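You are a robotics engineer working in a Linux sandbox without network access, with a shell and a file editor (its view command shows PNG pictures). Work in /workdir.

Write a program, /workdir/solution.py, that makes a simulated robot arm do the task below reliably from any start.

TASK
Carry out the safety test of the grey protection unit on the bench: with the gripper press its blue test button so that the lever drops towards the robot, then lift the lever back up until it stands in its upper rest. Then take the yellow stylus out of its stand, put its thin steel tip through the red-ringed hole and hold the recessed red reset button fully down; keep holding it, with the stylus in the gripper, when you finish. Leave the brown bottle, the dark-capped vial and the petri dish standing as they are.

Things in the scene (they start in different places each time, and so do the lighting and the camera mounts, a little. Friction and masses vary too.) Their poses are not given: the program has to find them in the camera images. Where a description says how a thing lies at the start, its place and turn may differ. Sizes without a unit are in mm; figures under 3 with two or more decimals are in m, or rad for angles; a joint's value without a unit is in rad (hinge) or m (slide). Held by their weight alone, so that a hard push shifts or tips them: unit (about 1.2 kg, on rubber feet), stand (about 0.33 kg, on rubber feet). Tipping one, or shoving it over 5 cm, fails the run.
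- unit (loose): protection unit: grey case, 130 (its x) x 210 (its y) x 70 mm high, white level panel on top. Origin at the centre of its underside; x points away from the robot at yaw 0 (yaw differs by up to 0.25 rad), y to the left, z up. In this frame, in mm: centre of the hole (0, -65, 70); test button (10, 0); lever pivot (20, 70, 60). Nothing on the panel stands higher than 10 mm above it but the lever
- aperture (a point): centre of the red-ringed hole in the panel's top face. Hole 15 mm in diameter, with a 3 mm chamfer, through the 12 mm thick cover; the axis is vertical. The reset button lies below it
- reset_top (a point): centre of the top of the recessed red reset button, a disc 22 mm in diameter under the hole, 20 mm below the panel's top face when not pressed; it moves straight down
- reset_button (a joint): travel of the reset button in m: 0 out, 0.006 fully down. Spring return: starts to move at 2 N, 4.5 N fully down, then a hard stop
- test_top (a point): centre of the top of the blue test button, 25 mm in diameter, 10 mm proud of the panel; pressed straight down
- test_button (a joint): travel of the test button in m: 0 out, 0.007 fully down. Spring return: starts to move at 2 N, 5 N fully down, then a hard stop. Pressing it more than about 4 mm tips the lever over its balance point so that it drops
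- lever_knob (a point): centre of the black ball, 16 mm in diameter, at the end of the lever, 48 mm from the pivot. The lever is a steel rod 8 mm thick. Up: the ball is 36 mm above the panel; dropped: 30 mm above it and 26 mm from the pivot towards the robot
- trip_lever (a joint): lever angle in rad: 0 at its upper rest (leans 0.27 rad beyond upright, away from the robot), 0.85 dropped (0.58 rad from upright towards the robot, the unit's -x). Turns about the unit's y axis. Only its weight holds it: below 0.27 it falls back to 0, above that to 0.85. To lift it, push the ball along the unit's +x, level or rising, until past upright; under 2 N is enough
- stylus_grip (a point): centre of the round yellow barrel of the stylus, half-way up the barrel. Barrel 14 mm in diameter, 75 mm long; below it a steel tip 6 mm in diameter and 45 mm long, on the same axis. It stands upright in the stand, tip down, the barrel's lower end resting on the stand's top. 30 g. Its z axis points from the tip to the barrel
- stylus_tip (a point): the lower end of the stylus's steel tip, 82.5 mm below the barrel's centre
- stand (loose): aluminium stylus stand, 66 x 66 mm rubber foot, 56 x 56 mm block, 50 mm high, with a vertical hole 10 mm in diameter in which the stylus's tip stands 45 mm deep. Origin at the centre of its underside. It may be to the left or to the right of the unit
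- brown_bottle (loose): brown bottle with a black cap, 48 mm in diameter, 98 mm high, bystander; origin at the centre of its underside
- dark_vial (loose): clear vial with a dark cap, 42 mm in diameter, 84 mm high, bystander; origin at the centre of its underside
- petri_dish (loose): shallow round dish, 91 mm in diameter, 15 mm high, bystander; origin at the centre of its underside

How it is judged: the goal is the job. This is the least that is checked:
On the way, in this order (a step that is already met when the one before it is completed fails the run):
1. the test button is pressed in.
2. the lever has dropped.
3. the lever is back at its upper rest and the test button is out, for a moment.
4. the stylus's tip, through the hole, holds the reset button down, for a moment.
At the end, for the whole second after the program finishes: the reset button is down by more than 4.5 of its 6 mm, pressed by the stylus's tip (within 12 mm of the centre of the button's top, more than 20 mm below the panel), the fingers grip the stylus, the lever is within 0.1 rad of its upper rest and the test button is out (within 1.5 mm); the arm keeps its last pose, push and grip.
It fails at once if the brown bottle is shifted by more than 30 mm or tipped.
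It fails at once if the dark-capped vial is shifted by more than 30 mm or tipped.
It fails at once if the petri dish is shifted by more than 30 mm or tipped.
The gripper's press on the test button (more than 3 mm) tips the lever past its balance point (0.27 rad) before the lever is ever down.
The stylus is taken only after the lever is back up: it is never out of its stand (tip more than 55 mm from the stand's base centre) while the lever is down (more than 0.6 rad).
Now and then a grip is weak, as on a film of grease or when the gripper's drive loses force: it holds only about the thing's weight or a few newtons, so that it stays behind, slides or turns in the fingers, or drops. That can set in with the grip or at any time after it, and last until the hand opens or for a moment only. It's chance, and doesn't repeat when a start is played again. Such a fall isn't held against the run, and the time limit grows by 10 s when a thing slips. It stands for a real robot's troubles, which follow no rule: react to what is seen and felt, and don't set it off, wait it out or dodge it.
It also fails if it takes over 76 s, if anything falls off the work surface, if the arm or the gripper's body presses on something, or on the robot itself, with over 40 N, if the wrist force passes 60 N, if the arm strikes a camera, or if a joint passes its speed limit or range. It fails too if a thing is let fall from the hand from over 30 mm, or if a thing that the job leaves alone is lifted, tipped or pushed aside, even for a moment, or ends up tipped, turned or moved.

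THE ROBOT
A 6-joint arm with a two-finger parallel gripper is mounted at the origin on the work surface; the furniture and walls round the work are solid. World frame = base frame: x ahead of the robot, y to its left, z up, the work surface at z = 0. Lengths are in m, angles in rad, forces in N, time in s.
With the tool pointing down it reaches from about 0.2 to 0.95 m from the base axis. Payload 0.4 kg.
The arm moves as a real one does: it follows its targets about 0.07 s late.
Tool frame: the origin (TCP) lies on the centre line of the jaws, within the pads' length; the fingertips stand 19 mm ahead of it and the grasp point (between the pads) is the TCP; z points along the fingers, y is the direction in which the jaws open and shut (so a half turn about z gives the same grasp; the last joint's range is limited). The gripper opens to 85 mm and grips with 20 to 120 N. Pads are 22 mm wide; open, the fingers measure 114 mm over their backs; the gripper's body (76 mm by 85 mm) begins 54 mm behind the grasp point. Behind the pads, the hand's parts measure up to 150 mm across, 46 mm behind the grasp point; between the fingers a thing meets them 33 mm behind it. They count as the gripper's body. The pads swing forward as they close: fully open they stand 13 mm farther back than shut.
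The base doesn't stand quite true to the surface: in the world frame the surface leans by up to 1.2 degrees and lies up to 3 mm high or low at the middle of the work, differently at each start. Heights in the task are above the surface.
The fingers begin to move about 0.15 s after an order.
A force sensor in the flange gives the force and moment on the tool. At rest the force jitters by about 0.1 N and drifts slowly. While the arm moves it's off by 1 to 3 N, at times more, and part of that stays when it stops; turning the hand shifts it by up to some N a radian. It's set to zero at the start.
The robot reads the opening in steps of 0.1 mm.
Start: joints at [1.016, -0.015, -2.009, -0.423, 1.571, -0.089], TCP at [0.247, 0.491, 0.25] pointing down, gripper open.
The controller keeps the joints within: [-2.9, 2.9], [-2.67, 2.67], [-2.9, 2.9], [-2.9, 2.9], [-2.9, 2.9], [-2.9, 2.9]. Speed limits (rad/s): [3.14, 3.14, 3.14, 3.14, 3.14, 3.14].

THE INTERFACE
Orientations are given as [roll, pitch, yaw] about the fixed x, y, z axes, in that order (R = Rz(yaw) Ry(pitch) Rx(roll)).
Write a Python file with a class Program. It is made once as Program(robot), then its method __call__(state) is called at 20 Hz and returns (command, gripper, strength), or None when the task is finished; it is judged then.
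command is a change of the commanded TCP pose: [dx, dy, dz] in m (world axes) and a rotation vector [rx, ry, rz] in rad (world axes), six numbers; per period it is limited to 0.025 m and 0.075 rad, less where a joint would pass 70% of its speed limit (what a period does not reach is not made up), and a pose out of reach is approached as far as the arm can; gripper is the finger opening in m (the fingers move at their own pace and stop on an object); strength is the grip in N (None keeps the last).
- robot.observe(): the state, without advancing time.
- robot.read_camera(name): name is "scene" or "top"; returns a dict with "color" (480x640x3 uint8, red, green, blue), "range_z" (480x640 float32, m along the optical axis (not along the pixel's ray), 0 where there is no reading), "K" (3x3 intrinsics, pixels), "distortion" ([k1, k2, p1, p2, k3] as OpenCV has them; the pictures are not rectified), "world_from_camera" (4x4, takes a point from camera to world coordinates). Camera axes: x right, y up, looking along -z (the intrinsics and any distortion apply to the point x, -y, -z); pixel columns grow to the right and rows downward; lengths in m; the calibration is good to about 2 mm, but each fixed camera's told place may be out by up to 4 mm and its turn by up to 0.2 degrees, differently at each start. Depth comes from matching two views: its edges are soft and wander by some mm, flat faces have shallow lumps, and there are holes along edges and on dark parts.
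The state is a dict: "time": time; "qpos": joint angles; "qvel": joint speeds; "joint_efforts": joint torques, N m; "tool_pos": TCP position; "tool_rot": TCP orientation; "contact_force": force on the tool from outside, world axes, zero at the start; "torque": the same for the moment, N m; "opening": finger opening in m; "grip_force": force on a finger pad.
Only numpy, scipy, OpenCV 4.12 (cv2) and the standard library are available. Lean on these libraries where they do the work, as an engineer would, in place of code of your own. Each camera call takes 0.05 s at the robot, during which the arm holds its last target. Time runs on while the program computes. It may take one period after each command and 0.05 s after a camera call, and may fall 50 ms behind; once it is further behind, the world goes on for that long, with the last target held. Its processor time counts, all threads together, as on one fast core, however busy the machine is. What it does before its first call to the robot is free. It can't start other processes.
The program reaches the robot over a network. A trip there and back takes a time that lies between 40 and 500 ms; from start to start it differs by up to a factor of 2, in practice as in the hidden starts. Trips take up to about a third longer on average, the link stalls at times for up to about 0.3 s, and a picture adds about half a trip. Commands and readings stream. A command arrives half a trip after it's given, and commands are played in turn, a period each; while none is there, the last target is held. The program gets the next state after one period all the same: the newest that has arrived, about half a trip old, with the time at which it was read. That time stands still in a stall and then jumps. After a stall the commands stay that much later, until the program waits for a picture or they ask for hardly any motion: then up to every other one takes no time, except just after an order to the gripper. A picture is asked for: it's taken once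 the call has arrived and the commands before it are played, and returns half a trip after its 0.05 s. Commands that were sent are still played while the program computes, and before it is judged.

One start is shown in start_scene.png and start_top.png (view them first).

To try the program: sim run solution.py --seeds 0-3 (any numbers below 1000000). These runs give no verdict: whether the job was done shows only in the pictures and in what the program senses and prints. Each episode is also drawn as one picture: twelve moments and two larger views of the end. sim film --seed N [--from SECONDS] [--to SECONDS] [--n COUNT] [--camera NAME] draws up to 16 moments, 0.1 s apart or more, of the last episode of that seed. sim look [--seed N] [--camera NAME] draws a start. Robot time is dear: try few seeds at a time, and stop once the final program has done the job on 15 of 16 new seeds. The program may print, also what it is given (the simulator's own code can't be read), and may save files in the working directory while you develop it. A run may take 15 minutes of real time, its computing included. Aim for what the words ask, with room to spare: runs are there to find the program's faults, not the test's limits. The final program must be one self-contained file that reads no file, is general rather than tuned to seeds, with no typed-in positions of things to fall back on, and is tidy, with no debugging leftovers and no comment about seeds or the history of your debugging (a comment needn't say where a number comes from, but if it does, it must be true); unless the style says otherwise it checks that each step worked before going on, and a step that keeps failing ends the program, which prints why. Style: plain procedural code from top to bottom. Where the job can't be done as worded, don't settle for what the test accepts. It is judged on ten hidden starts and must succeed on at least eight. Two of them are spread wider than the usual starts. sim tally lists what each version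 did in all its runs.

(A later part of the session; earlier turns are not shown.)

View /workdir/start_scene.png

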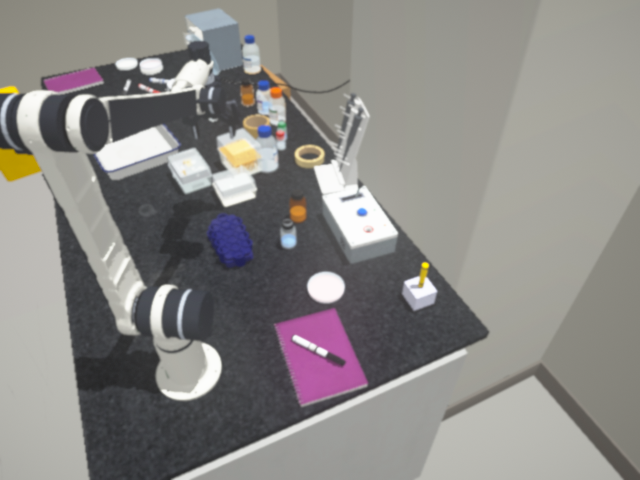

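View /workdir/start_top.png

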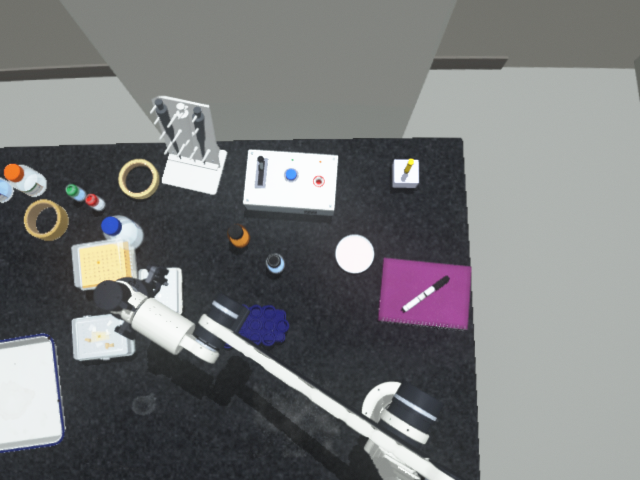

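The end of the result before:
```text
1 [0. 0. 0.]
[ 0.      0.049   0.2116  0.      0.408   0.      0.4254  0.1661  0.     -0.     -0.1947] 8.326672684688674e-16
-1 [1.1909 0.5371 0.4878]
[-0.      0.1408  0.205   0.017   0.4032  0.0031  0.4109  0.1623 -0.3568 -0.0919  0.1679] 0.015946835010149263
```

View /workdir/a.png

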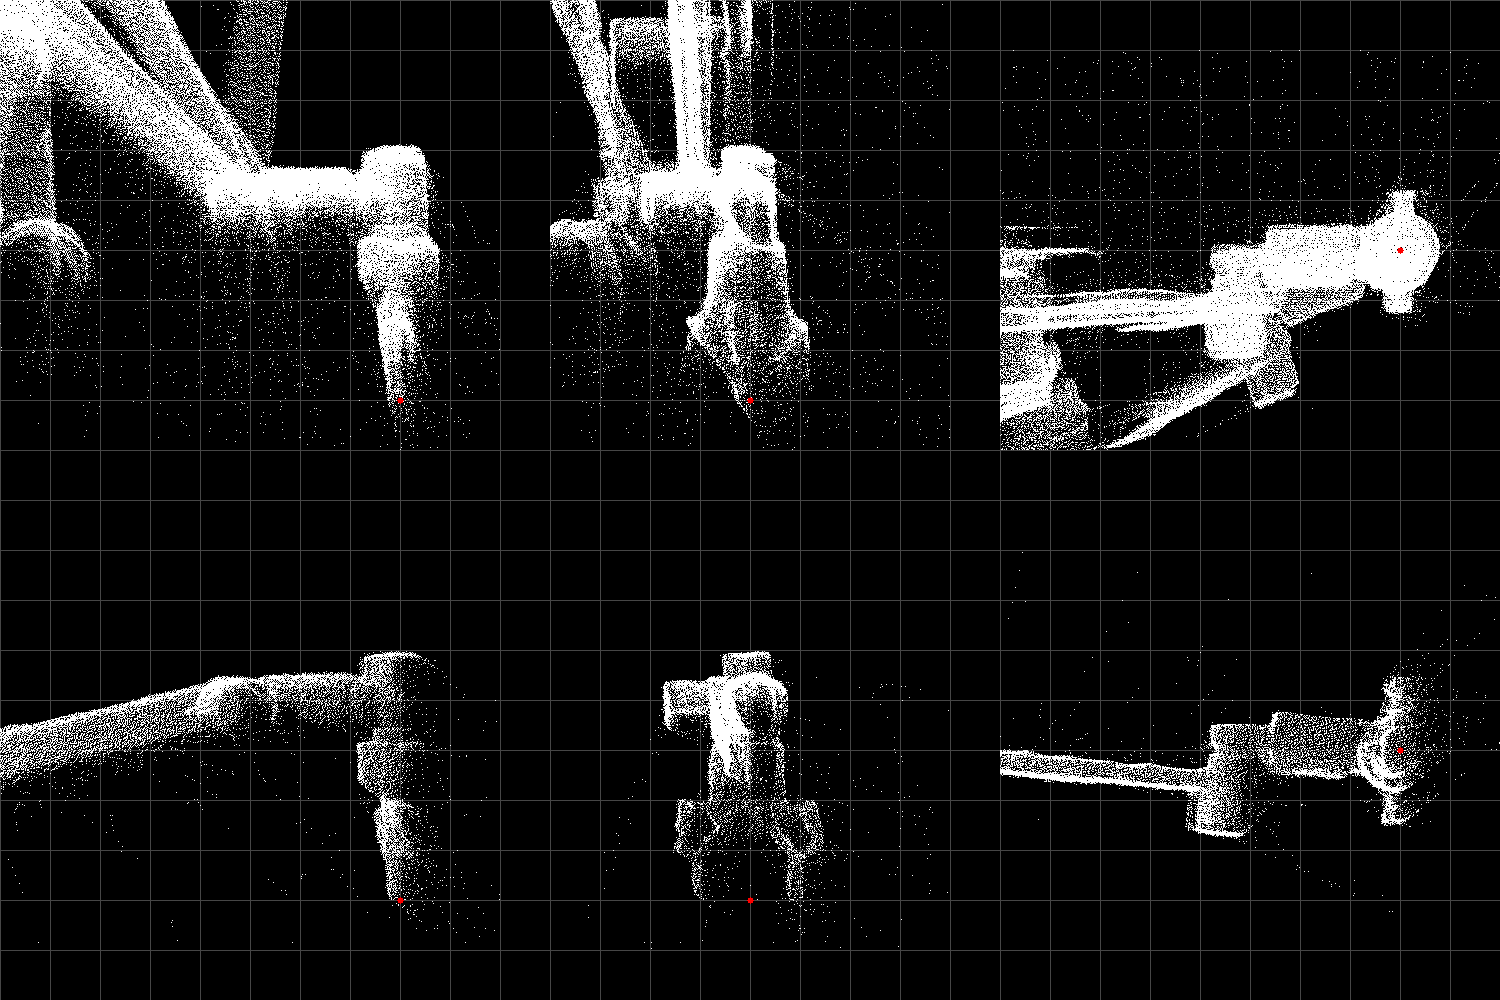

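```bash
cd /workdir; cat > solution.py <<'E'
"""Safety test of the protection unit: test button, lever, then reset with the stylus.

The job is written as generators that yield one motion command per control period;
safety_test() at the bottom lists the steps. Lengths are in m, angles in rad, forces in N.
"""
from types import SimpleNamespace

import cv2
import numpy as np
from scipy import ndimage
from scipy.optimize import least_squares
from scipy.spatial import cKDTree
from scipy.spatial.transform import Rotation
from scipy.special import expit

PERIOD = 0.05
UP = np.array([0.0, 0.0, 1.0])
NO_MOTION = np.zeros(3)
CAMERAS = ("top", "scene")
TRIES = 4

# Protection unit, relative to the centre of its panel.
PANEL_HEIGHT = 0.070
PANEL_HALF = np.array([0.065, 0.105])
HOLE = np.array([0.0, -0.065, 0.0])
TEST_TOP = np.array([0.010, 0.0, 0.010])
TEST_TRAVEL = 0.007
RESET_TOP_DEPTH, RESET_DOWN_DEPTH = 0.020, 0.026
LEVER_PIVOT = np.array([0.020, 0.070, -0.010])
LEVER_LENGTH, BALL_RADIUS = 0.048, 0.008
LEVER_UP, LEVER_BALANCE, LEVER_DOWN = 0.0, 0.27, 0.85

# Stylus. Its pose is the centre of its barrel and its axis, from tip to barrel.
BARREL_RADIUS, BARREL_HALF, CENTRE_TO_TIP = 0.007, 0.0375, 0.0825
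STANDING_HEIGHT = 0.0875
GRIP_ABOVE_CENTRE = 0.016

# Robot.
SHOULDER_HEIGHT, SHOULDER_OFFSET = 0.2116, 0.049
UPPER_ARM, FOREARM, WRIST_LINK, HAND_LENGTH = 0.408, 0.4254, 0.1661, 0.1947
JOINT_LIMITS = np.array([2.9, 2.67, 2.9, 2.9, 2.9, 2.9]) - 0.1
FINGERTIP, PAD_HALF_WIDTH = 0.019, 0.011
FINGER_SPHERES = 6
POINT_DOWN = Rotation.from_euler("x", np.pi)
TRAVEL_HEIGHT = 0.19
GRIP_FORCE = 70.0
GRASP_OPENING = 0.040
STOP_FORCE = 7.0  # more than either button's spring can give
HOLD_FORCE = 10.0


class StepFailed(Exception):
    """A step did not have the effect it should have."""


def norm(v):
    return np.linalg.norm(v, axis=-1)


def normalised(v):
    return v / norm(v)[..., None]


def turn_between(a, b):
    """The shortest rotation that takes direction a to direction b."""
    return Rotation.align_vectors([b], [a])[0]


def distance_to_segment(points, a, b):
    along = np.clip((points - a) @ (b - a) / norm(b - a) ** 2, 0, 1)
    return norm(points - a - along[..., None] * (b - a))


# ---------------------------------------------------------------- cameras

def make_camera(picture):
    """Pose and pixel rays of a fixed camera; align_cameras() corrects origin and depth_gain."""
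    pixels = np.dstack(np.meshgrid(np.arange(640.0), np.arange(480.0))).reshape(-1, 1, 2)
    xy = cv2.undistortPoints(pixels, picture["K"], picture["distortion"]).reshape(480, 640, 2)
    pose = picture["world_from_camera"]
    axes = pose[:3, :3] * [1, -1, -1]
    return SimpleNamespace(K=picture["K"], distortion=picture["distortion"], axes=axes,
                           rays=np.dstack([xy, np.ones((480, 640))]) @ axes.T,
                           origin=pose[:3, 3].copy(), told_origin=pose[:3, 3].copy(),
                           depth_gain=1.0)


def project(camera, points):
    """Pixel (column, row) of each world point."""
    local = (points - camera.origin).reshape(-1, 3) @ camera.axes
    pixels, _ = cv2.projectPoints(local, np.zeros(3), np.zeros(3), camera.K, camera.distortion)
    return pixels.reshape(points.shape[:-1] + (2,))


def point_cloud(camera, picture):
    """World point of each pixel, NaN where there is no depth."""
    depth = np.where(picture["range_z"] > 0, picture["range_z"] * camera.depth_gain, np.nan)
    return camera.origin + camera.rays * depth[..., None]


def brightness_at(camera, picture, points):
    pixels = project(camera, points)
    grey = cv2.cvtColor(picture["color"], cv2.COLOR_RGB2GRAY).astype(float)
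    return ndimage.map_coordinates(grey, [pixels[..., 1], pixels[..., 0]], order=1)


def within_reach(points):
    radius = norm(points[..., :2])
    return (radius > 0.2) & (radius < 0.9) & (points[..., 0] > 0.1) & (points[..., 2] > -0.04)


def blobs(mask, least):
    """Connected parts of a mask with at least so many pixels, largest first."""
    labels, _ = ndimage.label(mask, np.ones((3, 3)))
    sizes = np.bincount(labels.ravel())[1:]
    return [labels == i + 1 for i in np.argsort(-sizes) if sizes[i] >= least]


# ---------------------------------------------------------------- the bench and the unit

def fit_bench(cloud, picture):
    """Upward normal of the bench and its offset from the origin."""
    dark = ndimage.maximum_filter(picture["color"].max(axis=2), 7) < 140
    points = cloud[within_reach(cloud) & (np.abs(cloud[..., 2]) < 0.03) & dark][::5]
    if len(points) < 500:
        raise StepFailed("the bench is not in view")
    design = np.c_[points[:, :2], np.ones(len(points))]
    a, b, c = least_squares(lambda p: design @ p - points[:, 2], np.zeros(3),
                            loss="cauchy", f_scale=0.004).x
    return normalised(np.array([-a, -b, 1.0])), c


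def panel_frame(normal, yaw):
    return turn_between(UP, normal) * Rotation.from_euler("z", yaw)


def fit_panel_edges(camera, picture, centre, normal, yaw):
    """Refine the panel's centre and yaw on the bright-to-dark step round its rim."""
    rim, outward = [], []
    for axis in (0, 1):
        for side in (-1, 1):
            for along in np.linspace(-0.9, 0.9, 24):
                out = side * np.eye(3)[axis]
                rim.append(out * PANEL_HALF[axis] + along * PANEL_HALF[1 - axis] * np.eye(3)[1 - axis])
                outward.append(out)
    rim, outward = np.array(rim), np.array(outward)
    design = np.c_[outward[:, :2], np.cross(rim, outward)[:, 2], np.ones(len(rim))]
    steps = np.linspace(-0.010, 0.010, 81)
    for _ in range(2):
        frame = panel_frame(normal, yaw)
        samples = (rim[:, None] + steps[:, None] * outward[:, None]) @ frame.as_matrix().T + centre
        fall = -ndimage.gaussian_filter1d(brightness_at(camera, picture, samples), 4, order=1)
        edge = steps[fall.argmax(axis=1)]
        fit = least_squares(lambda p: design @ p - edge, np.zeros(4), loss="cauchy", f_scale=0.0007)
        centre, yaw = centre + frame.apply([*fit.x[:2], 0.0]), yaw + fit.x[2]
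    return centre, yaw, np.median(np.abs(fit.fun))


def find_panel(camera, picture):
    """The white panel round the blue button, as one camera sees it; None if it doesn't."""
    cloud = point_cloud(camera, picture)
    normal, offset = fit_bench(cloud, picture)
    height = cloud @ normal - offset - PANEL_HEIGHT
    hue, saturation, value = cv2.split(cv2.cvtColor(picture["color"], cv2.COLOR_RGB2HSV))
    level = within_reach(cloud) & (np.abs(height) < 0.018)
    blue = level & (hue > 95) & (hue < 122) & (saturation > 90) & (value > 100)
    white = level & (saturation < 70) & (value > 150)
    for button in blobs(blue, 15):
        spot = np.median(cloud[button], axis=0)
        near = norm(cloud - spot) < 0.145
        if white[norm(cloud - spot) < 0.045].mean() < 0.6:
            continue
        face = blobs(white & near, 1)[0]
        rays = camera.rays[face]
        reach = (offset + PANEL_HEIGHT - camera.origin @ normal) / (rays @ normal)
        points = camera.origin + rays * reach[:, None]
        (x, y), _, angle = cv2.minAreaRect(points[:, :2].astype(np.float32))
        yaw = (np.radians(angle) + np.pi / 4) % (np.pi / 2) - np.pi / 4
        centre = np.array([x, y, (offset + PANEL_HEIGHT - normal[:2] @ [x, y]) / normal[2]])
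        centre, yaw, misfit = fit_panel_edges(camera, picture, centre, normal, yaw)
        if misfit < 0.0015 and norm(centre + panel_frame(normal, yaw).apply(TEST_TOP) - spot) < 0.02:
            return SimpleNamespace(centre=centre, yaw=yaw, normal=normal)
    return None


def align_cameras(scene, panel_z, panel_z_error):
    """Place the panel from both sightings and its height, and make the cameras agree with it.

    A sighting is trusted more across its line of sight than along it.
    """
    weight = np.outer(UP, UP) / panel_z_error ** 2
    total = weight @ (panel_z * UP)
    for name, sighting in scene.sightings.items():
        sight = normalised(sighting.centre - scene.cameras[name].told_origin)
        along = np.outer(sight, sight)
        trust = (np.eye(3) - along) / 0.0025 ** 2 + along / 0.006 ** 2
        weight, total = weight + trust, total + trust @ sighting.centre
    scene.panel = np.linalg.solve(weight, total)
    for name, sighting in scene.sightings.items():
        camera = scene.cameras[name]
        sight, miss = sighting.centre - camera.told_origin, scene.panel - sighting.centre
        stretch = miss @ sight / (sight @ sight)
        camera.origin = camera.told_origin + miss - stretch * sight
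        camera.depth_gain = 1 + stretch


def on_unit(scene, point):
    return scene.panel + scene.frame.apply(point)


def above_bench(scene, points):
    return (points - scene.panel) @ scene.normal + PANEL_HEIGHT


def lever_ball(angle):
    lean = LEVER_BALANCE - angle
    return LEVER_PIVOT + LEVER_LENGTH * np.array([np.sin(lean), 0.0, np.cos(lean)])


def map_obstacles(scene, pictures, pos, rot):
    """Points on all that stands on the bench or round it, without the arm (TCP at pos, rot)."""
    found = []
    for name, camera in scene.cameras.items():
        cloud = point_cloud(camera, pictures[name])
        depth = ndimage.median_filter(pictures[name]["range_z"], 3)
        smooth = cv2.morphologyEx(depth, cv2.MORPH_GRADIENT, np.ones((3, 3))) < 0.035
        found.append(cloud[smooth & within_reach(cloud) & (cloud[..., 2] < 0.5)])
    points = np.vstack(found)
    points = points[above_bench(scene, points) > 0.013]
    cells, counts = np.unique(np.round(points / 0.006).astype(int), axis=0, return_counts=True)
    points = cells[counts >= 2] * 0.006
    chain = [pos, *arm_posture(pos, rot).chain]
    for a, b in zip(chain, chain[1:]):
        points = points[distance_to_segment(points, a, b) > 0.12]
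    scene.points, scene.obstacles = points, cKDTree(points)


def read_scene(pictures, pos, rot):
    scene = SimpleNamespace(cameras={name: make_camera(pictures[name]) for name in CAMERAS})
    sightings = {name: find_panel(scene.cameras[name], pictures[name]) for name in CAMERAS}
    scene.sightings = {name: s for name, s in sightings.items() if s is not None}
    if not scene.sightings:
        raise StepFailed("the unit is not in view")
    scene.normal = normalised(sum(s.normal for s in scene.sightings.values()))
    scene.yaw = np.mean([s.yaw for s in scene.sightings.values()])
    scene.frame = panel_frame(scene.normal, scene.yaw)
    align_cameras(scene, PANEL_HEIGHT, 0.004)
    map_obstacles(scene, pictures, pos, rot)
    return scene


def count_lever_points(scene, pictures):
    """Numbers of depth readings on the ball's two resting places: (up, dropped)."""
    counts = np.zeros(2, int)
    for name, camera in scene.cameras.items():
        cloud = point_cloud(camera, pictures[name])
        for i, angle in enumerate((LEVER_UP, LEVER_DOWN)):
            counts[i] += np.sum(norm(cloud - on_unit(scene, lever_ball(angle))) < BALL_RADIUS + 0.005)
    return counts


# ---------------------------------------------------------------- seeing the stylus

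def yellow_parts(picture):
    """The clearly yellow pixels, and for each pixel the share of it that is yellow."""
    red, green, blue = cv2.split(picture["color"].astype(np.float32))
    chroma = np.maximum(np.minimum(red, green) - blue, 0)
    core = (chroma > 30) & (chroma > 0.5 * green) & (chroma > 0.68 * (np.maximum(red, green) - blue))
    window = np.ones((5, 5), np.uint8)
    share = chroma / np.maximum(cv2.dilate(chroma, window), 1)
    return core, np.clip((share - 0.1) / 0.8, 0, 1) * cv2.dilate(core.astype(np.uint8), window)


def yellow_view(camera, picture, share, spot, size):
    """Rays, ranges and yellow shares of the pixels that look within size of a spot."""
    column, row = project(camera, spot).astype(int)
    half = int(size * camera.K[0, 0] / norm(spot - camera.origin))
    box = np.s_[max(row - half, 0):max(row + half, 0), max(column - half, 0):max(column + half, 0)]
    rays = camera.rays[box].reshape(-1, 3)
    ranges = picture["range_z"][box].ravel() * camera.depth_gain * norm(rays)
    return SimpleNamespace(origin=camera.origin, rays=normalised(rays), ranges=ranges,
                           share=share[box].ravel())


def keep_pixels(view, keep):
    view.rays, view.ranges, view.share = view.rays[keep], view.ranges[keep], view.share[keep]


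def barrel_image(view, centre, axis):
    """How much of each pixel a barrel would cover, and the range to it."""
    offset = centre - view.origin
    cos = view.rays @ axis
    sin = np.sqrt(np.maximum(1 - cos ** 2, 1e-6))
    beside = np.abs(view.rays @ np.cross(axis, offset)) / sin
    along = (cos * (view.rays @ offset) - axis @ offset) / sin ** 2
    bulge = np.sqrt(np.maximum(BARREL_RADIUS ** 2 - beside ** 2, 0))
    beyond = (np.abs(along) - BARREL_HALF) * sin - bulge * np.abs(cos)
    cover = expit((BARREL_RADIUS - beside) / 0.0012) * expit(-beyond / 0.0012)
    ranges = view.rays @ offset + cos * np.clip(along - np.sign(cos) * bulge * np.abs(cos) / sin,
                                                -BARREL_HALF, BARREL_HALF) - bulge * sin
    return cover, ranges


def fit_barrel(views, pose_of, starts, spread):
    """Fit the barrel's outline, with some help from depth, from the best of some starts.

    pose_of turns parameters into (centre, axis); spread is how far each may stray from zero.
    Returns the pose and its overlap with the yellow in the views, from 0 to 1.
    """
    def residuals(p):
        parts = [p / spread]
        for view in views:
            cover, ranges = barrel_image(view, *pose_of(p))
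            solid = (view.share > 0.8) & (view.ranges > 0)
            parts += [(cover - view.share) / 0.25, np.arctan((ranges - view.ranges)[solid] / 0.03)]
        return np.concatenate(parts)

    start = min(starts, key=lambda p: np.sum(residuals(p) ** 2))
    pose = pose_of(least_squares(residuals, start, x_scale=spread, max_nfev=25, xtol=1e-4, ftol=1e-4).x)
    cover = np.concatenate([barrel_image(view, *pose)[0] for view in views])
    share = np.concatenate([view.share for view in views])
    return pose, np.minimum(cover, share).sum() / max(np.maximum(cover, share).sum(), 1e-6)


def steel_tip_contrast(scene, pictures, centre, axis):
    """How clearly a thin line continues the barrel where this pose has the steel tip."""
    contrast = 0.0
    line = centre - np.linspace(BARREL_HALF + 0.008, CENTRE_TO_TIP - 0.005, 12)[:, None] * axis
    for name, camera in scene.cameras.items():
        across = normalised(np.cross(axis, centre - camera.origin))
        samples = line + np.arange(-0.010, 0.0101, 0.002)[:, None, None] * across
        grey = brightness_at(camera, pictures[name], samples)
        left, right = grey[3:8] - grey[:5], grey[3:8] - grey[6:]
        ridge = np.where(left * right > 0, np.minimum(np.abs(left), np.abs(right)), 0)
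        contrast += np.median(ridge, axis=1).max()
    return contrast


def fit_free_stylus(scene, pictures, shares, spot):
    """Pose and overlap of a stylus near a spot, whether it stands, leans or lies."""
    views = []
    for name, camera in scene.cameras.items():
        view = yellow_view(camera, pictures[name], shares[name], spot, 0.06)
        hidden = (view.ranges > 0) & (view.ranges < norm(spot - camera.origin) - 0.05)
        keep_pixels(view, ~hidden | (view.share > 0.5))
        views.append(view)

    foot = spot + (STANDING_HEIGHT - above_bench(scene, spot)) * scene.normal
    grid = np.arange(-0.015, 0.016, 0.0075)
    standing = fit_barrel(views, lambda p: (foot + [*p, 0.0], scene.normal),
                          [np.array([x, y]) for x in grid for y in grid], np.full(2, 0.05))
    if standing[1] > 0.7:
        return standing

    def free_pose(p):
        return spot + p[:3], Rotation.from_euler("yz", p[3:]).apply([1.0, 0.0, 0.0])

    starts = [np.array([0, 0, 0, -rise, heading])
              for rise in (0.0, 0.45, 0.9, 1.3) for heading in np.linspace(-np.pi, np.pi, 20)]
    (centre, axis), overlap = fit_barrel(views, free_pose, starts, np.array([0.05] * 3 + [9.0] * 2))
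    if overlap < standing[1] + 0.05:
        return standing
    if abs(axis[2]) > 0.6:
        axis = axis * np.sign(axis[2])
    else:
        axis = max((axis, -axis), key=lambda a: steel_tip_contrast(scene, pictures, centre, a))
    return (centre, axis), overlap


def find_stylus(scene, pictures):
    """Centre and axis of the stylus while the hand is away from it."""
    parts = {name: yellow_parts(pictures[name]) for name in CAMERAS}
    shares = {name: share for name, (_, share) in parts.items()}
    best, best_overlap = None, 0.45
    for name, camera in scene.cameras.items():
        cloud = point_cloud(camera, pictures[name])
        core = parts[name][0] & within_reach(cloud) & (cloud[..., 2] < 0.2)
        for blob in blobs(cv2.dilate(core.astype(np.uint8), np.ones((3, 3))), 40)[:4]:
            pose, overlap = fit_free_stylus(scene, pictures, shares, np.median(cloud[blob & core], axis=0))
            if overlap > best_overlap:
                best, best_overlap = pose, overlap
            if overlap > 0.7:
                return best
    if best is None:
        raise StepFailed("the stylus is not in view")
    return best


def see_held_stylus(scene, picture, pos, rot, held):
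    """Centre and axis of the stylus between the fingers; held is its last pose in the tool frame.

    The pads leave it free only to slide and turn in their own plane.
    """
    camera = scene.cameras["scene"]
    centre, axis = pos + rot.apply(held.centre), rot.apply(held.axis)
    jaws = rot.apply([0.0, 1.0, 0.0])
    across = np.cross(jaws, axis)
    view = yellow_view(camera, picture, yellow_parts(picture)[1], centre - 0.02 * axis, 0.085)
    spheres, radii = hand_spheres(pos, rot, 2 * BARREL_RADIUS)
    gaps = norm(np.cross(view.rays[:, None], spheres - camera.origin)) - radii
    keep_pixels(view, gaps.min(axis=1) > 0.002)
    pivot = centre + GRIP_ABOVE_CENTRE * axis

    def pose_of(p):
        turned = np.cos(p[2]) * axis + np.sin(p[2]) * across
        return pivot + p[0] * across + (p[1] - GRIP_ABOVE_CENTRE) * turned, turned

    starts = [np.array([0.0, slide, turn])
              for slide in (0.0, 0.012, -0.015, -0.03) for turn in np.linspace(-1.0, 1.0, 11)]
    pose, overlap = fit_barrel([view], pose_of, starts, np.array([0.002, 0.03, 0.06]))
    if overlap < 0.4:
        raise StepFailed("the stylus is not seen in the hand")
    return pose


# ---------------------------------------------------------------- choosing hand poses

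def hand_pose(yaw, back=0.0, sideways=0.0):
    """Hand pointing down with the jaws across yaw, leaning back and to the right of that heading."""
    return Rotation.from_euler("ZXY", [yaw, sideways, -back]) * POINT_DOWN


def arm_posture(pos, rot):
    """Inverse kinematics: joint angles, and the centres of wrist, fourth joint and elbow."""
    wrist = pos - HAND_LENGTH * rot.apply(UP)
    q1 = np.arctan2(wrist[1], wrist[0]) - np.arcsin(min(SHOULDER_OFFSET / norm(wrist[:2]), 1.0))
    heading = Rotation.from_euler("z", q1)
    pitch, roll, spin = (heading.inv() * rot * POINT_DOWN).as_euler("YXZ")
    ahead, left, _ = heading.as_matrix().T
    hub = wrist - WRIST_LINK * (np.cos(pitch) * ahead - np.sin(pitch) * UP)
    out, rise = hub @ ahead, hub[2] - SHOULDER_HEIGHT
    bend = np.arccos(np.clip((out ** 2 + rise ** 2 - UPPER_ARM ** 2 - FOREARM ** 2)
                             / (2 * UPPER_ARM * FOREARM), -1, 1))
    q2 = np.arctan2(out, rise) - np.arctan2(FOREARM * np.sin(bend), UPPER_ARM + FOREARM * np.cos(bend))
    elbow = (SHOULDER_HEIGHT + UPPER_ARM * np.cos(q2)) * UP + UPPER_ARM * np.sin(q2) * ahead
    joints = np.array([q1, q2, -bend, pitch + np.pi / 2 - q2 - bend, roll + np.pi / 2, -spin])
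    reachable = np.all(np.abs(joints) < JOINT_LIMITS) and bend > 0.3 and abs(roll) < 1.25
    return SimpleNamespace(joints=joints, reachable=reachable, chain=(wrist, hub, elbow), left=left)


def hand_spheres(pos, rot, opening):
    """Centres and radii of spheres that cover the hand; the fingers come first."""
    half = opening / 2
    pairs = [(half + 0.004, 0.008, 0.013), (half + 0.004, -0.008, 0.013), (half + 0.010, -0.026, 0.015),
             (0.6 * half + 0.028, -0.048, 0.019), (0.050, -0.078, 0.021)]
    body = [(0.0, -0.09, 0.046), (0.0, -0.13, 0.046), (0.0, -0.18, 0.037), (0.0, -0.23, 0.037)]
    y, z, radii = np.array([(side * y, z, r) for y, z, r in pairs for side in (-1, 1)] + body).T
    return pos + rot.apply(np.c_[np.zeros_like(y), y, z]), radii


def clearance(scene, pos, rot, opening):
    """Least gap between the surroundings and the hand above its fingers, the wrist or the forearm."""
    posture = arm_posture(pos, rot)
    if not posture.reachable:
        return -np.inf
    wrist, hub, elbow = posture.chain
    motor = hub - 0.065 * posture.left
    links = np.vstack([np.linspace(wrist, hub, 5), np.linspace(motor, elbow, 9)[:4]])
    hand, hand_radii = hand_spheres(pos, rot, opening)
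    centres = np.vstack([hand[FINGER_SPHERES:], links])
    radii = np.r_[hand_radii[FINGER_SPHERES:], np.full(len(links), 0.038)]
    distances = scene.obstacles.query(centres, distance_upper_bound=0.1)[0]
    return np.min(np.minimum(distances, above_bench(scene, centres)) - radii)


def can_turn(start, goal, pos):
    """Whether the shortest turn between two orientations keeps the joints in range."""
    turn = (goal * start.inv()).as_rotvec()
    postures = [arm_posture(pos, Rotation.from_rotvec(s * turn) * start) for s in np.linspace(0, 1, 6)]
    jumps = np.abs(np.diff([p.joints for p in postures], axis=0))
    return all(p.reachable for p in postures[1:]) and jumps.max() < 2.0


def first_clear(options, gap_of, purpose):
    """The first option with ample room, or else the one with most room."""
    best, best_gap = None, 0.002
    for option in options:
        gap = gap_of(option)
        if gap > 0.022:
            return option
        if gap > best_gap + 0.002:
            best, best_gap = option, gap
    if best is None:
        raise StepFailed(f"there is no room for the hand to {purpose}")
    return best


def view_cost(scene, pos, rot):
    """Small if the jaws open along the scene camera's sight, so that it sees any slip between them."""
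    sight = normalised((pos - scene.cameras["scene"].origin) * [1, 1, 0])
    return 1 - (rot.apply([0.0, 1.0, 0.0]) @ sight) ** 2


def plan_grasp(scene, start_rot, centre, axis):
    """TCP pose that grips the barrel with the fingers slanted as far as can be towards the tip."""
    grip, tip = centre + GRIP_ABOVE_CENTRE * axis, centre - CENTRE_TO_TIP * axis
    floor = min(tip[2], grip[2] - BARREL_RADIUS)
    lying = axis[2] < 0.35
    if lying:
        floor = grip[2] - BARREL_RADIUS
    points = scene.points[(norm(scene.points - grip) < 0.12) & (scene.points[:, 2] > floor + 0.012)]
    neighbours = cKDTree(points[distance_to_segment(points, tip, centre + BARREL_HALF * axis) > 0.02])

    level = normalised(np.cross(axis, UP if axis[2] < 0.98 else [1.0, 0.0, 0.0]))
    options = []
    for roll in (0.0, np.pi) if lying else np.arange(24) * np.pi / 12:
        jaws = Rotation.from_rotvec(roll * axis).apply(level)
        for slant in (0.0, 0.25, 0.5, 0.8, 0.95, 1.1, 1.25, 1.4):
            for side in (-1, 1) if slant else (1,):
                fingers = Rotation.from_rotvec(side * slant * jaws).apply(-axis)
                tilt = np.arccos(np.clip(-fingers[2], -1, 1))
                if tilt > 0.9:
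                    continue
                rot = Rotation.from_matrix(np.c_[np.cross(jaws, fingers), jaws, fingers])
                drop = FINGERTIP * np.cos(tilt) + PAD_HALF_WIDTH * np.sin(tilt)
                pos = grip - max(floor + drop - grip[2], 0.0) / np.cos(tilt) * fingers
                cost = (tilt ** 2 + slant ** 2 + 0.4 * view_cost(scene, pos, rot)
                        + 0.05 * (rot * start_rot.inv()).magnitude() ** 2)
                options.append((cost, pos, rot))

    def gap_of(option):
        _, pos, rot = option
        spheres, radii = hand_spheres(pos, rot, GRASP_OPENING)
        finger_gap = np.min((neighbours.query(spheres)[0] - radii)[:FINGER_SPHERES])
        above = pos - 0.05 * rot.apply(UP)
        gap = min(finger_gap + 0.008, *(clearance(scene, p, rot, GRASP_OPENING)
                                        for p in (pos, above, above + 0.06 * UP)))
        return gap if gap > 0 and can_turn(start_rot, rot, above + 0.1 * UP) else -np.inf

    return first_clear(sorted(options, key=lambda o: o[0]), gap_of, "take the stylus")[1:]


def tip_offset(held, rot):
    """From the TCP to the stylus's tip, in world axes."""
    return rot.apply(held.centre - CENTRE_TO_TIP * held.axis)


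def plan_insertion(scene, start_rot, held):
    """Hand orientation that holds the stylus square to the panel over the hole."""
    hole = on_unit(scene, HOLE)
    square = turn_between(start_rot.apply(held.axis), scene.normal) * start_rot
    options = [Rotation.from_rotvec(a * scene.normal) * square for a in np.arange(-18, 18) * np.pi / 18]
    options.sort(key=lambda rot: view_cost(scene, hole, rot) + 0.1 * (rot * start_rot.inv()).magnitude())

    def gap_of(rot):
        pos = hole - tip_offset(held, rot)
        gap = min(clearance(scene, pos + z * UP, rot, 2 * BARREL_RADIUS) for z in (-0.03, 0.02, 0.07))
        return gap if gap > 0 and can_turn(start_rot, rot, pos + 0.07 * UP) else -np.inf

    return first_clear(options, gap_of, "reach the hole")


# ---------------------------------------------------------------- moving

def measured_pose(arm):
    return np.array(arm.state["tool_pos"]), Rotation.from_euler("xyz", arm.state["tool_rot"])


def force(arm):
    return np.array(arm.state["contact_force"])


def barrel_between_fingers(arm):
    return abs(arm.state["opening"] - 2 * BARREL_RADIUS) < 0.004


def step(arm, shift=NO_MOTION, turn=NO_MOTION):
    """One control period. arm.pos and arm.rot follow the target; arm.fresh is false in a stall."""
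    arm.pos, arm.rot = arm.pos + shift, Rotation.from_rotvec(turn) * arm.rot
    before = arm.state["time"]
    yield np.r_[shift, turn]
    arm.fresh = arm.state["time"] > before
    if arm.held is not None and arm.state["opening"] < BARREL_RADIUS:
        arm.held = None
        raise StepFailed("the stylus slipped out of the fingers")


def mean_force(arm, periods=3):
    readings = []
    while len(readings) < periods:
        yield from step(arm)
        if arm.fresh:
            readings.append(force(arm))
    return np.mean(readings, axis=0)


def settle(arm):
    """Come to rest and take the measured pose as the start of the next move."""
    yield from step(arm)
    arm.robot.read_camera("scene")  # returns only when all commands have been played
    for _ in range(20):
        yield from step(arm)
        if arm.fresh and np.abs(arm.state["qvel"]).max() < 0.015:
            break
    arm.pos, arm.rot = measured_pose(arm)


def move(arm, pos, rot=None, speed=0.25):
    """Smooth straight move; backs off and fails if the hand runs into something."""
    shift = pos - arm.pos
    turn = NO_MOTION if rot is None else (rot * arm.rot.inv()).as_rotvec()
    duration = max(norm(shift) / speed, norm(turn) / 0.8, 2.2 * np.sqrt(norm(shift)), 0.2)
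    phase = np.linspace(0, 1, int(np.ceil(duration / PERIOD)) + 1)
    start, limit = force(arm), 20.0 + 8.0 * norm(turn)
    for share in np.diff(phase ** 2 * (3 - 2 * phase)):
        yield from step(arm, share * shift, share * turn)
        load = force(arm) - start
        if norm(load) > limit and load @ shift < 0:
            for _ in range(5):
                yield from step(arm, -0.004 * normalised(shift))
            raise StepFailed("the hand ran into something")


def travel(arm, pos, rot, height=TRAVEL_HEIGHT):
    """Go up to a height, over to the place above pos, and stop there."""
    if arm.pos[2] < height - 0.01:
        yield from move(arm, np.r_[arm.pos[:2], height])
    yield from move(arm, np.r_[pos[:2], max(height, pos[2])], rot)
    yield from settle(arm)


def creep(arm, goal, speed, limit, zero):
    """Feel towards goal until the force against the motion passes limit; True if it did.

    The target waits for the arm and for fresh readings, which bounds the force at a hard stop.
    """
    direction = normalised(goal - arm.pos)
    periods_at_goal = 0
    for _ in range(int(3 * norm(goal - arm.pos) / speed / PERIOD) + 40):
        if (zero - force(arm)) @ direction > limit:
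            return True
        left = (goal - arm.pos) @ direction
        lead = (arm.pos - arm.state["tool_pos"]) @ direction
        periods_at_goal += left < 1e-6 and arm.fresh
        if periods_at_goal > 2:
            return False
        go = arm.fresh and lead < 0.0015 + 0.2 * speed
        yield from step(arm, min(speed * PERIOD, left) * direction * go)
    raise StepFailed("the arm does not follow")


def set_fingers(arm, opening):
    """Order an opening and wait until the fingers get there or stop on something."""
    arm.opening = opening
    start, recent = arm.state["time"], []
    while arm.state["time"] < start + 2.5:
        yield from step(arm)
        if arm.fresh:
            recent = recent[-3:] + [arm.state["opening"]]
            stopped = arm.state["time"] > start + 0.7 and np.ptp(recent) < 0.0003
            if stopped or abs(recent[-1] - opening) < 0.001:
                return


def take_pictures(arm):
    return {name: arm.robot.read_camera(name) for name in CAMERAS}


# ---------------------------------------------------------------- test button and lever

def look_at_lever(arm, scene):
    """Draw the hand aside and return LEVER_UP, LEVER_DOWN or, if it is in neither place, None."""
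    yield from move(arm, np.r_[arm.pos[:2], scene.panel[2] + 0.085])
    yield from travel(arm, on_unit(scene, [-0.07, -0.07, 0.11]), hand_pose(scene.yaw, 0.2), height=0.0)
    up, down = sum(count_lever_points(scene, take_pictures(arm)) for _ in range(2))
    if max(up, down) < max(8, 3 * min(up, down)):
        return None
    return LEVER_UP if up > down else LEVER_DOWN


def trip_lever(arm, scene):
    """Press the test button to its stop with shut fingers; the touch also gives the panel's height."""
    touch = on_unit(scene, TEST_TOP) + FINGERTIP * UP
    rot = first_clear([hand_pose(scene.yaw + a) for a in (0.0, 0.4, -0.4, 0.8, -0.8)],
                      lambda rot: clearance(scene, touch, rot, 0.0), "press the test button")
    arm.opening = 0.0
    yield from travel(arm, touch, rot, height=touch[2] + 0.07)
    yield from move(arm, touch + 0.010 * UP, rot)
    yield from settle(arm)
    zero = yield from mean_force(arm)
    if not (yield from creep(arm, touch - (TEST_TRAVEL + 0.008) * UP, 0.009, STOP_FORCE, zero)):
        raise StepFailed("the test button's stop was not felt")
    yield from settle(arm)
    rise = arm.pos[2] - (touch[2] - TEST_TRAVEL)
    if (yield from look_at_lever(arm, scene)) != LEVER_DOWN:
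        raise StepFailed("the lever is not seen to have dropped")
    align_cameras(scene, scene.panel[2] + rise, 0.0005)


def lift_lever(arm, scene, past_balance):
    """Push the ball with the side of the fingers a little past upright, from where it falls home."""
    def pushing(angle, rot, gap=0.0):
        reach = [BALL_RADIUS + PAD_HALF_WIDTH + gap, 0.0, FINGERTIP - 0.007]
        return on_unit(scene, lever_ball(angle)) - rot.apply(reach)

    def gap_of(rot):
        end = pushing(LEVER_BALANCE - past_balance, rot)
        return min(clearance(scene, p, rot, 0.006) for p in (end, end + 0.05 * UP))

    rot = first_clear([hand_pose(scene.yaw, back, sideways)
                       for back in (0.2, 0.35, 0.5) for sideways in (0.0, 0.2, 0.4)],
                      gap_of, "lift the lever")
    start = pushing(LEVER_DOWN, rot, gap=0.012)
    arm.opening = 0.006
    yield from travel(arm, start, rot, height=start[2] + 0.05)
    yield from move(arm, start, rot)
    yield from settle(arm)
    zero = yield from mean_force(arm)
    if not (yield from creep(arm, pushing(LEVER_BALANCE + 0.1, rot), 0.035, 6.0, zero)):
        yield from creep(arm, pushing(LEVER_BALANCE - past_balance, rot), 0.018, 5.0, zero)
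    yield from move(arm, arm.pos - scene.frame.apply([0.015, 0.0, 0.0]))
    if (yield from look_at_lever(arm, scene)) != LEVER_UP:
        raise StepFailed("the lever is not seen in its upper rest")


# ---------------------------------------------------------------- stylus and reset button

def note_held(arm, centre, axis):
    """Keep the stylus's pose in the tool frame."""
    to_tool = arm.rot.inv()
    arm.held = SimpleNamespace(centre=to_tool.apply(centre - arm.pos), axis=to_tool.apply(axis))


def look_at_held(arm, scene, tip_height=None):
    """Update the stylus's pose in the hand; returns how far it has moved there.

    One camera can't tell a lower stylus from a nearer one. The tip's height settles that if it is
    known; otherwise a small difference is mostly put down to the camera and a large one to a slip.
    """
    yield from settle(arm)
    expected = arm.pos + tip_offset(arm.held, arm.rot)
    centre, axis = see_held_stylus(scene, arm.robot.read_camera("scene"), arm.pos, arm.rot, arm.held)
    tip = centre - CENTRE_TO_TIP * axis
    sight = normalised(tip - scene.cameras["scene"].origin)
    if tip_height is not None:
        centre = centre + sight * (tip_height - tip[2]) / sight[2]
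    elif abs(expected[2] - tip[2]) < 0.005:
        centre = centre + 0.5 * sight * (expected[2] - tip[2]) / sight[2]
    note_held(arm, centre, axis)
    return norm(tip - expected)


def grip_barrel(arm, centre, axis):
    """Close on a stylus with about this pose, which the pads bring into their middle plane."""
    yield from set_fingers(arm, 0.0)
    if not barrel_between_fingers(arm):
        raise StepFailed("the fingers did not close on the barrel")
    note_held(arm, centre, axis)
    arm.held.centre, arm.held.axis = arm.held.centre * [1, 0, 1], normalised(arm.held.axis * [1, 0, 1])


def let_go(arm, opening):
    arm.held = None
    yield from set_fingers(arm, opening)


def search_stylus(arm, scene):
    """Take the open hand out of the cameras' way and find the stylus afresh."""
    yield from let_go(arm, GRASP_OPENING)
    yield from move(arm, arm.pos - 0.04 * arm.rot.apply(UP))
    yield from travel(arm, arm.home[0], arm.home[1], height=arm.home[0][2])
    pictures = take_pictures(arm)
    map_obstacles(scene, pictures, arm.pos, arm.rot)
    return find_stylus(scene, pictures)


def take_stylus(arm, scene, centre, axis):
    """Grip the stylus and lift it a little; if it doesn't come along, set it down again."""
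    pos, rot = plan_grasp(scene, arm.rot, centre, axis)
    fingers = rot.apply(UP)
    arm.opening = GRASP_OPENING
    yield from travel(arm, pos - 0.05 * fingers, rot)
    yield from move(arm, pos - 0.05 * fingers, rot)
    yield from move(arm, pos - 0.010 * fingers, rot, speed=0.08)
    yield from settle(arm)
    zero = yield from mean_force(arm)
    if (yield from creep(arm, pos, 0.015, 4.0, zero)):
        yield from move(arm, measured_pose(arm)[0] + 0.001 * UP)
    yield from settle(arm)
    pos = arm.pos
    yield from grip_barrel(arm, centre, axis)

    standing = axis[2] > 0.6
    yield from move(arm, pos + 0.025 * (axis if standing else UP), speed=0.06)
    if standing and (yield from look_at_held(arm, scene)) > 0.010:
        zero = yield from mean_force(arm)
        yield from creep(arm, pos, 0.02, 4.0, zero)
        yield from let_go(arm, GRASP_OPENING)
        raise StepFailed("the stylus slid in the fingers as it was lifted")
    if standing:
        yield from move(arm, pos + 0.055 * axis, speed=0.1)


def carry_to_hole(arm, scene):
    """Bring the stylus upright over the hole, no higher than the things on the way demand."""
    rot = plan_insertion(scene, arm.rot, arm.held)
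    goal = on_unit(scene, HOLE) - tip_offset(arm.held, rot)
    points = scene.points[above_bench(scene, scene.points) < 0.15]
    swing = max(norm(tip_offset(arm.held, r)[:2]) for r in (arm.rot, rot))
    flat = np.array([1.0, 1.0, 0.0])
    on_way = distance_to_segment(points * flat, arm.pos * flat, goal * flat + 1e-6) < 0.03 + swing
    top = np.max(points[on_way, 2], initial=scene.panel[2])
    yield from travel(arm, goal, rot, height=top + 0.025 + norm(tip_offset(arm.held, rot)))


def aim_tip(arm, scene, height):
    """Hold the stylus square to the panel with its tip at a height over the hole."""
    rot = turn_between(arm.rot.apply(arm.held.axis), scene.normal) * arm.rot
    pos = on_unit(scene, HOLE + height * UP) - tip_offset(arm.held, rot)
    yield from move(arm, pos, rot, speed=0.1)


def tip_depth(arm, scene):
    pos, rot = measured_pose(arm)
    return (scene.panel - pos - tip_offset(arm.held, rot)) @ scene.normal


def lower_tip(arm, scene, depth, speed, limit, zero):
    """Feel down the hole's axis until the tip is at a depth below the panel; True on contact."""
    goal = on_unit(scene, HOLE - depth * UP) - tip_offset(arm.held, arm.rot)
    return (yield from creep(arm, goal, speed, limit, zero))


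def enter_hole(arm, scene):
    """Line the tip up by sight and feel it into the hole; returns the force reading without contact."""
    yield from look_at_held(arm, scene)
    for _ in range(TRIES):
        yield from aim_tip(arm, scene, 0.010)
        if (yield from look_at_held(arm, scene)) < 0.004:
            break
    for _ in range(TRIES):
        yield from aim_tip(arm, scene, 0.006)
        yield from settle(arm)
        zero = yield from mean_force(arm)
        if not (yield from lower_tip(arm, scene, 0.007, 0.010, 3.0, zero)):
            return zero
        yield from look_at_held(arm, scene, tip_height=on_unit(scene, HOLE)[2] - 0.001)
        yield from move(arm, arm.pos + 0.006 * scene.normal)
    raise StepFailed("the tip does not enter the hole")


def hold_button(arm, scene, zero):
    """Bring the push to HOLD_FORCE; True once it has stayed there with the arm still."""
    steady, start = 0, tip_depth(arm, scene)
    for _ in range(80):
        excess = (force(arm) - zero) @ scene.normal - HOLD_FORCE
        good = -2.0 < excess < 4.0
        steady = (steady + arm.fresh) * good
        if steady >= 12:
            return True
        if tip_depth(arm, scene) > start + 0.003:
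            break
        nudge = 0.0 if good or not arm.fresh else np.clip(excess * 1.5e-5, -2e-4, 2e-4)
        yield from step(arm, nudge * scene.normal)
    return False


def press_reset(arm, scene):
    """Push the reset button to its stop and hold it; grip afresh if the stylus gives way."""
    zero = yield from enter_hole(arm, scene)
    yield from lower_tip(arm, scene, RESET_TOP_DEPTH - 0.004, 0.02, 4.0, zero)
    stopped = yield from lower_tip(arm, scene, RESET_DOWN_DEPTH + 0.005, 0.007, STOP_FORCE, zero)
    if stopped and (yield from hold_button(arm, scene, zero)):
        yield from look_at_held(arm, scene)
        pushing = ((yield from mean_force(arm)) - zero) @ scene.normal > STOP_FORCE
        deep = tip_depth(arm, scene) > RESET_TOP_DEPTH
        gripped = barrel_between_fingers(arm) and arm.state["grip_force"] > GRIP_FORCE / 4
        if pushing and deep and gripped:
            return
        if not deep:
            yield from move(arm, arm.pos + 0.035 * scene.normal, speed=0.06)
            raise StepFailed("the tip stopped short of the reset button")

    # Stand the stylus on the button, where the hole keeps it from falling, and grip it again.
    yield from look_at_held(arm, scene)
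    yield from move(arm, arm.pos + max(tip_depth(arm, scene) - RESET_TOP_DEPTH, 0.0) * scene.normal)
    yield from settle(arm)
    centre, axis = arm.pos + arm.rot.apply(arm.held.centre), arm.rot.apply(arm.held.axis)
    slid = max((centre - arm.pos) @ axis + GRIP_ABOVE_CENTRE, 0.0)
    yield from let_go(arm, 0.024)
    yield from move(arm, arm.pos + slid * axis)
    yield from grip_barrel(arm, centre, axis)
    yield from move(arm, arm.pos + 0.035 * axis, speed=0.06)
    raise StepFailed("the stylus gave way under the push")


def use_stylus(arm, scene, first_pictures):
    """Take the stylus unless it is already in the hand, and hold the reset button down with it."""
    if arm.held is None:
        if first_pictures:
            pose = find_stylus(scene, first_pictures)
        else:
            pose = yield from search_stylus(arm, scene)
        yield from take_stylus(arm, scene, *pose)
    yield from carry_to_hole(arm, scene)
    yield from press_reset(arm, scene)


# ---------------------------------------------------------------- the job

def survey(arm):
    yield from step(arm)
    pictures = take_pictures(arm)
    return read_scene(pictures, arm.pos, arm.rot), pictures


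def keep_trying(name, attempt):
    """Run attempt(0), attempt(1), ... until one works."""
    for number in range(TRIES):
        try:
            return (yield from attempt(number))
        except StepFailed as failure:
            print(f"{name}, try {number + 1}: {failure}")
    raise StepFailed(f"{name} failed {TRIES} times")


def safety_test(arm):
    try:
        scene, pictures = yield from keep_trying("finding the unit", lambda n: survey(arm))
        yield from keep_trying("tripping the lever", lambda n: trip_lever(arm, scene))
        yield from keep_trying("lifting the lever", lambda n: lift_lever(arm, scene, 0.13 + 0.07 * n))
        yield from keep_trying("pressing reset", lambda n: use_stylus(arm, scene, None if n else pictures))
        print("done: the stylus holds the reset button down")
    except StepFailed as failure:
        print(f"stopped: {failure}")


class Program:
    def __init__(self, robot):
        arm = SimpleNamespace(robot=robot, state=robot.observe(), fresh=True, held=None, opening=0.0)
        arm.pos, arm.rot = arm.home = measured_pose(arm)
        self.arm, self.job = arm, safety_test(arm)

    def __call__(self, state):
        self.arm.state = state
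        command = next(self.job, None)
        return None if command is None else (command, self.arm.opening, GRIP_FORCE)
E
cat > off.py <<'E'
import pickle,glob,time,cv2,numpy as np, solution as S
from scipy.spatial.transform import Rotation as Rot
np.set_printoptions(precision=1,suppress=True,linewidth=200)
fb=S.fit_barrel
def f2(*a):
    r=fb(*a);print('      fit',r[0][0]*1000,r[0][1].round(2).tolist(),round(r[1],2));return r
S.fit_barrel=f2
T=[]
for f in sorted(glob.glob('data/c*.pkl')):
  d=pickle.load(open(f,'rb'));P={n:d[n][0] for n in S.CAMERAS};st=d['state'];rot=Rot.from_euler('xyz',st['tool_rot'])
  t=time.process_time();sc=S.read_scene(P,st['tool_pos'],rot);t1=time.process_time()
  a,b=sc.sightings['top'],sc.sightings['scene']
  print(f,sc.panel*1000,'yaw %.3f %.3f'%(a.yaw,b.yaw),[( (c.origin-c.told_origin)*1000,round((c.depth_gain-1)*1000,1)) for c in sc.cameras.values()],S.count_lever_points(sc,P),len(sc.points))
  c,ax=S.find_stylus(sc,P);t2=time.process_time()
  p,r=S.plan_grasp(sc,S.hand_pose(0,.2),c,ax);t3=time.process_time()
  print('   grasp',(r*S.POINT_DOWN).as_euler('ZXY').round(2).tolist(),round(S.clearance(sc,p,r,.04),3),'t %.2f %.2f %.2f'%(t1-t,t2-t1,t3-t2))
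  row=[]
  for n in S.CAMERAS:
   for ctr,pts in((S.on_unit(sc,S.HOLE),[S.on_unit(sc,S.HOLE+.0135*np.array([np.cos(t),np.sin(t),0])) for t in np.arange(8)*np.pi/4]+[S.on_unit(sc,S.HOLE)]),(c,[c+k*ax for k in(-.0375,0,.0375)])):
    u,v=S.project(sc.cameras[n],ctr).astype(int);im=cv2.resize(P[n]['color'][v-15:v+15,u-15:u+15,::-1],None,fx=8,fy=8,interpolation=cv2.INTER_CUBIC)
    for q in S.project(sc.cameras[n],np.array(pts)): cv2.circle(im,tuple(((q-[u-15,v-15]+.5)*8).astype(int)),2,(255,0,0),-1)
    row.append(im)
  T.append(np.hstack(row))
cv2.imwrite('a.png',np.vstack([np.hstack(T[i:i+2]) for i in range(0,12,2)]))
print(S.arm_posture(st['tool_pos'],rot).joints-st['qpos'])
E
OMP_NUM_THREADS=1 python3 off.py
```

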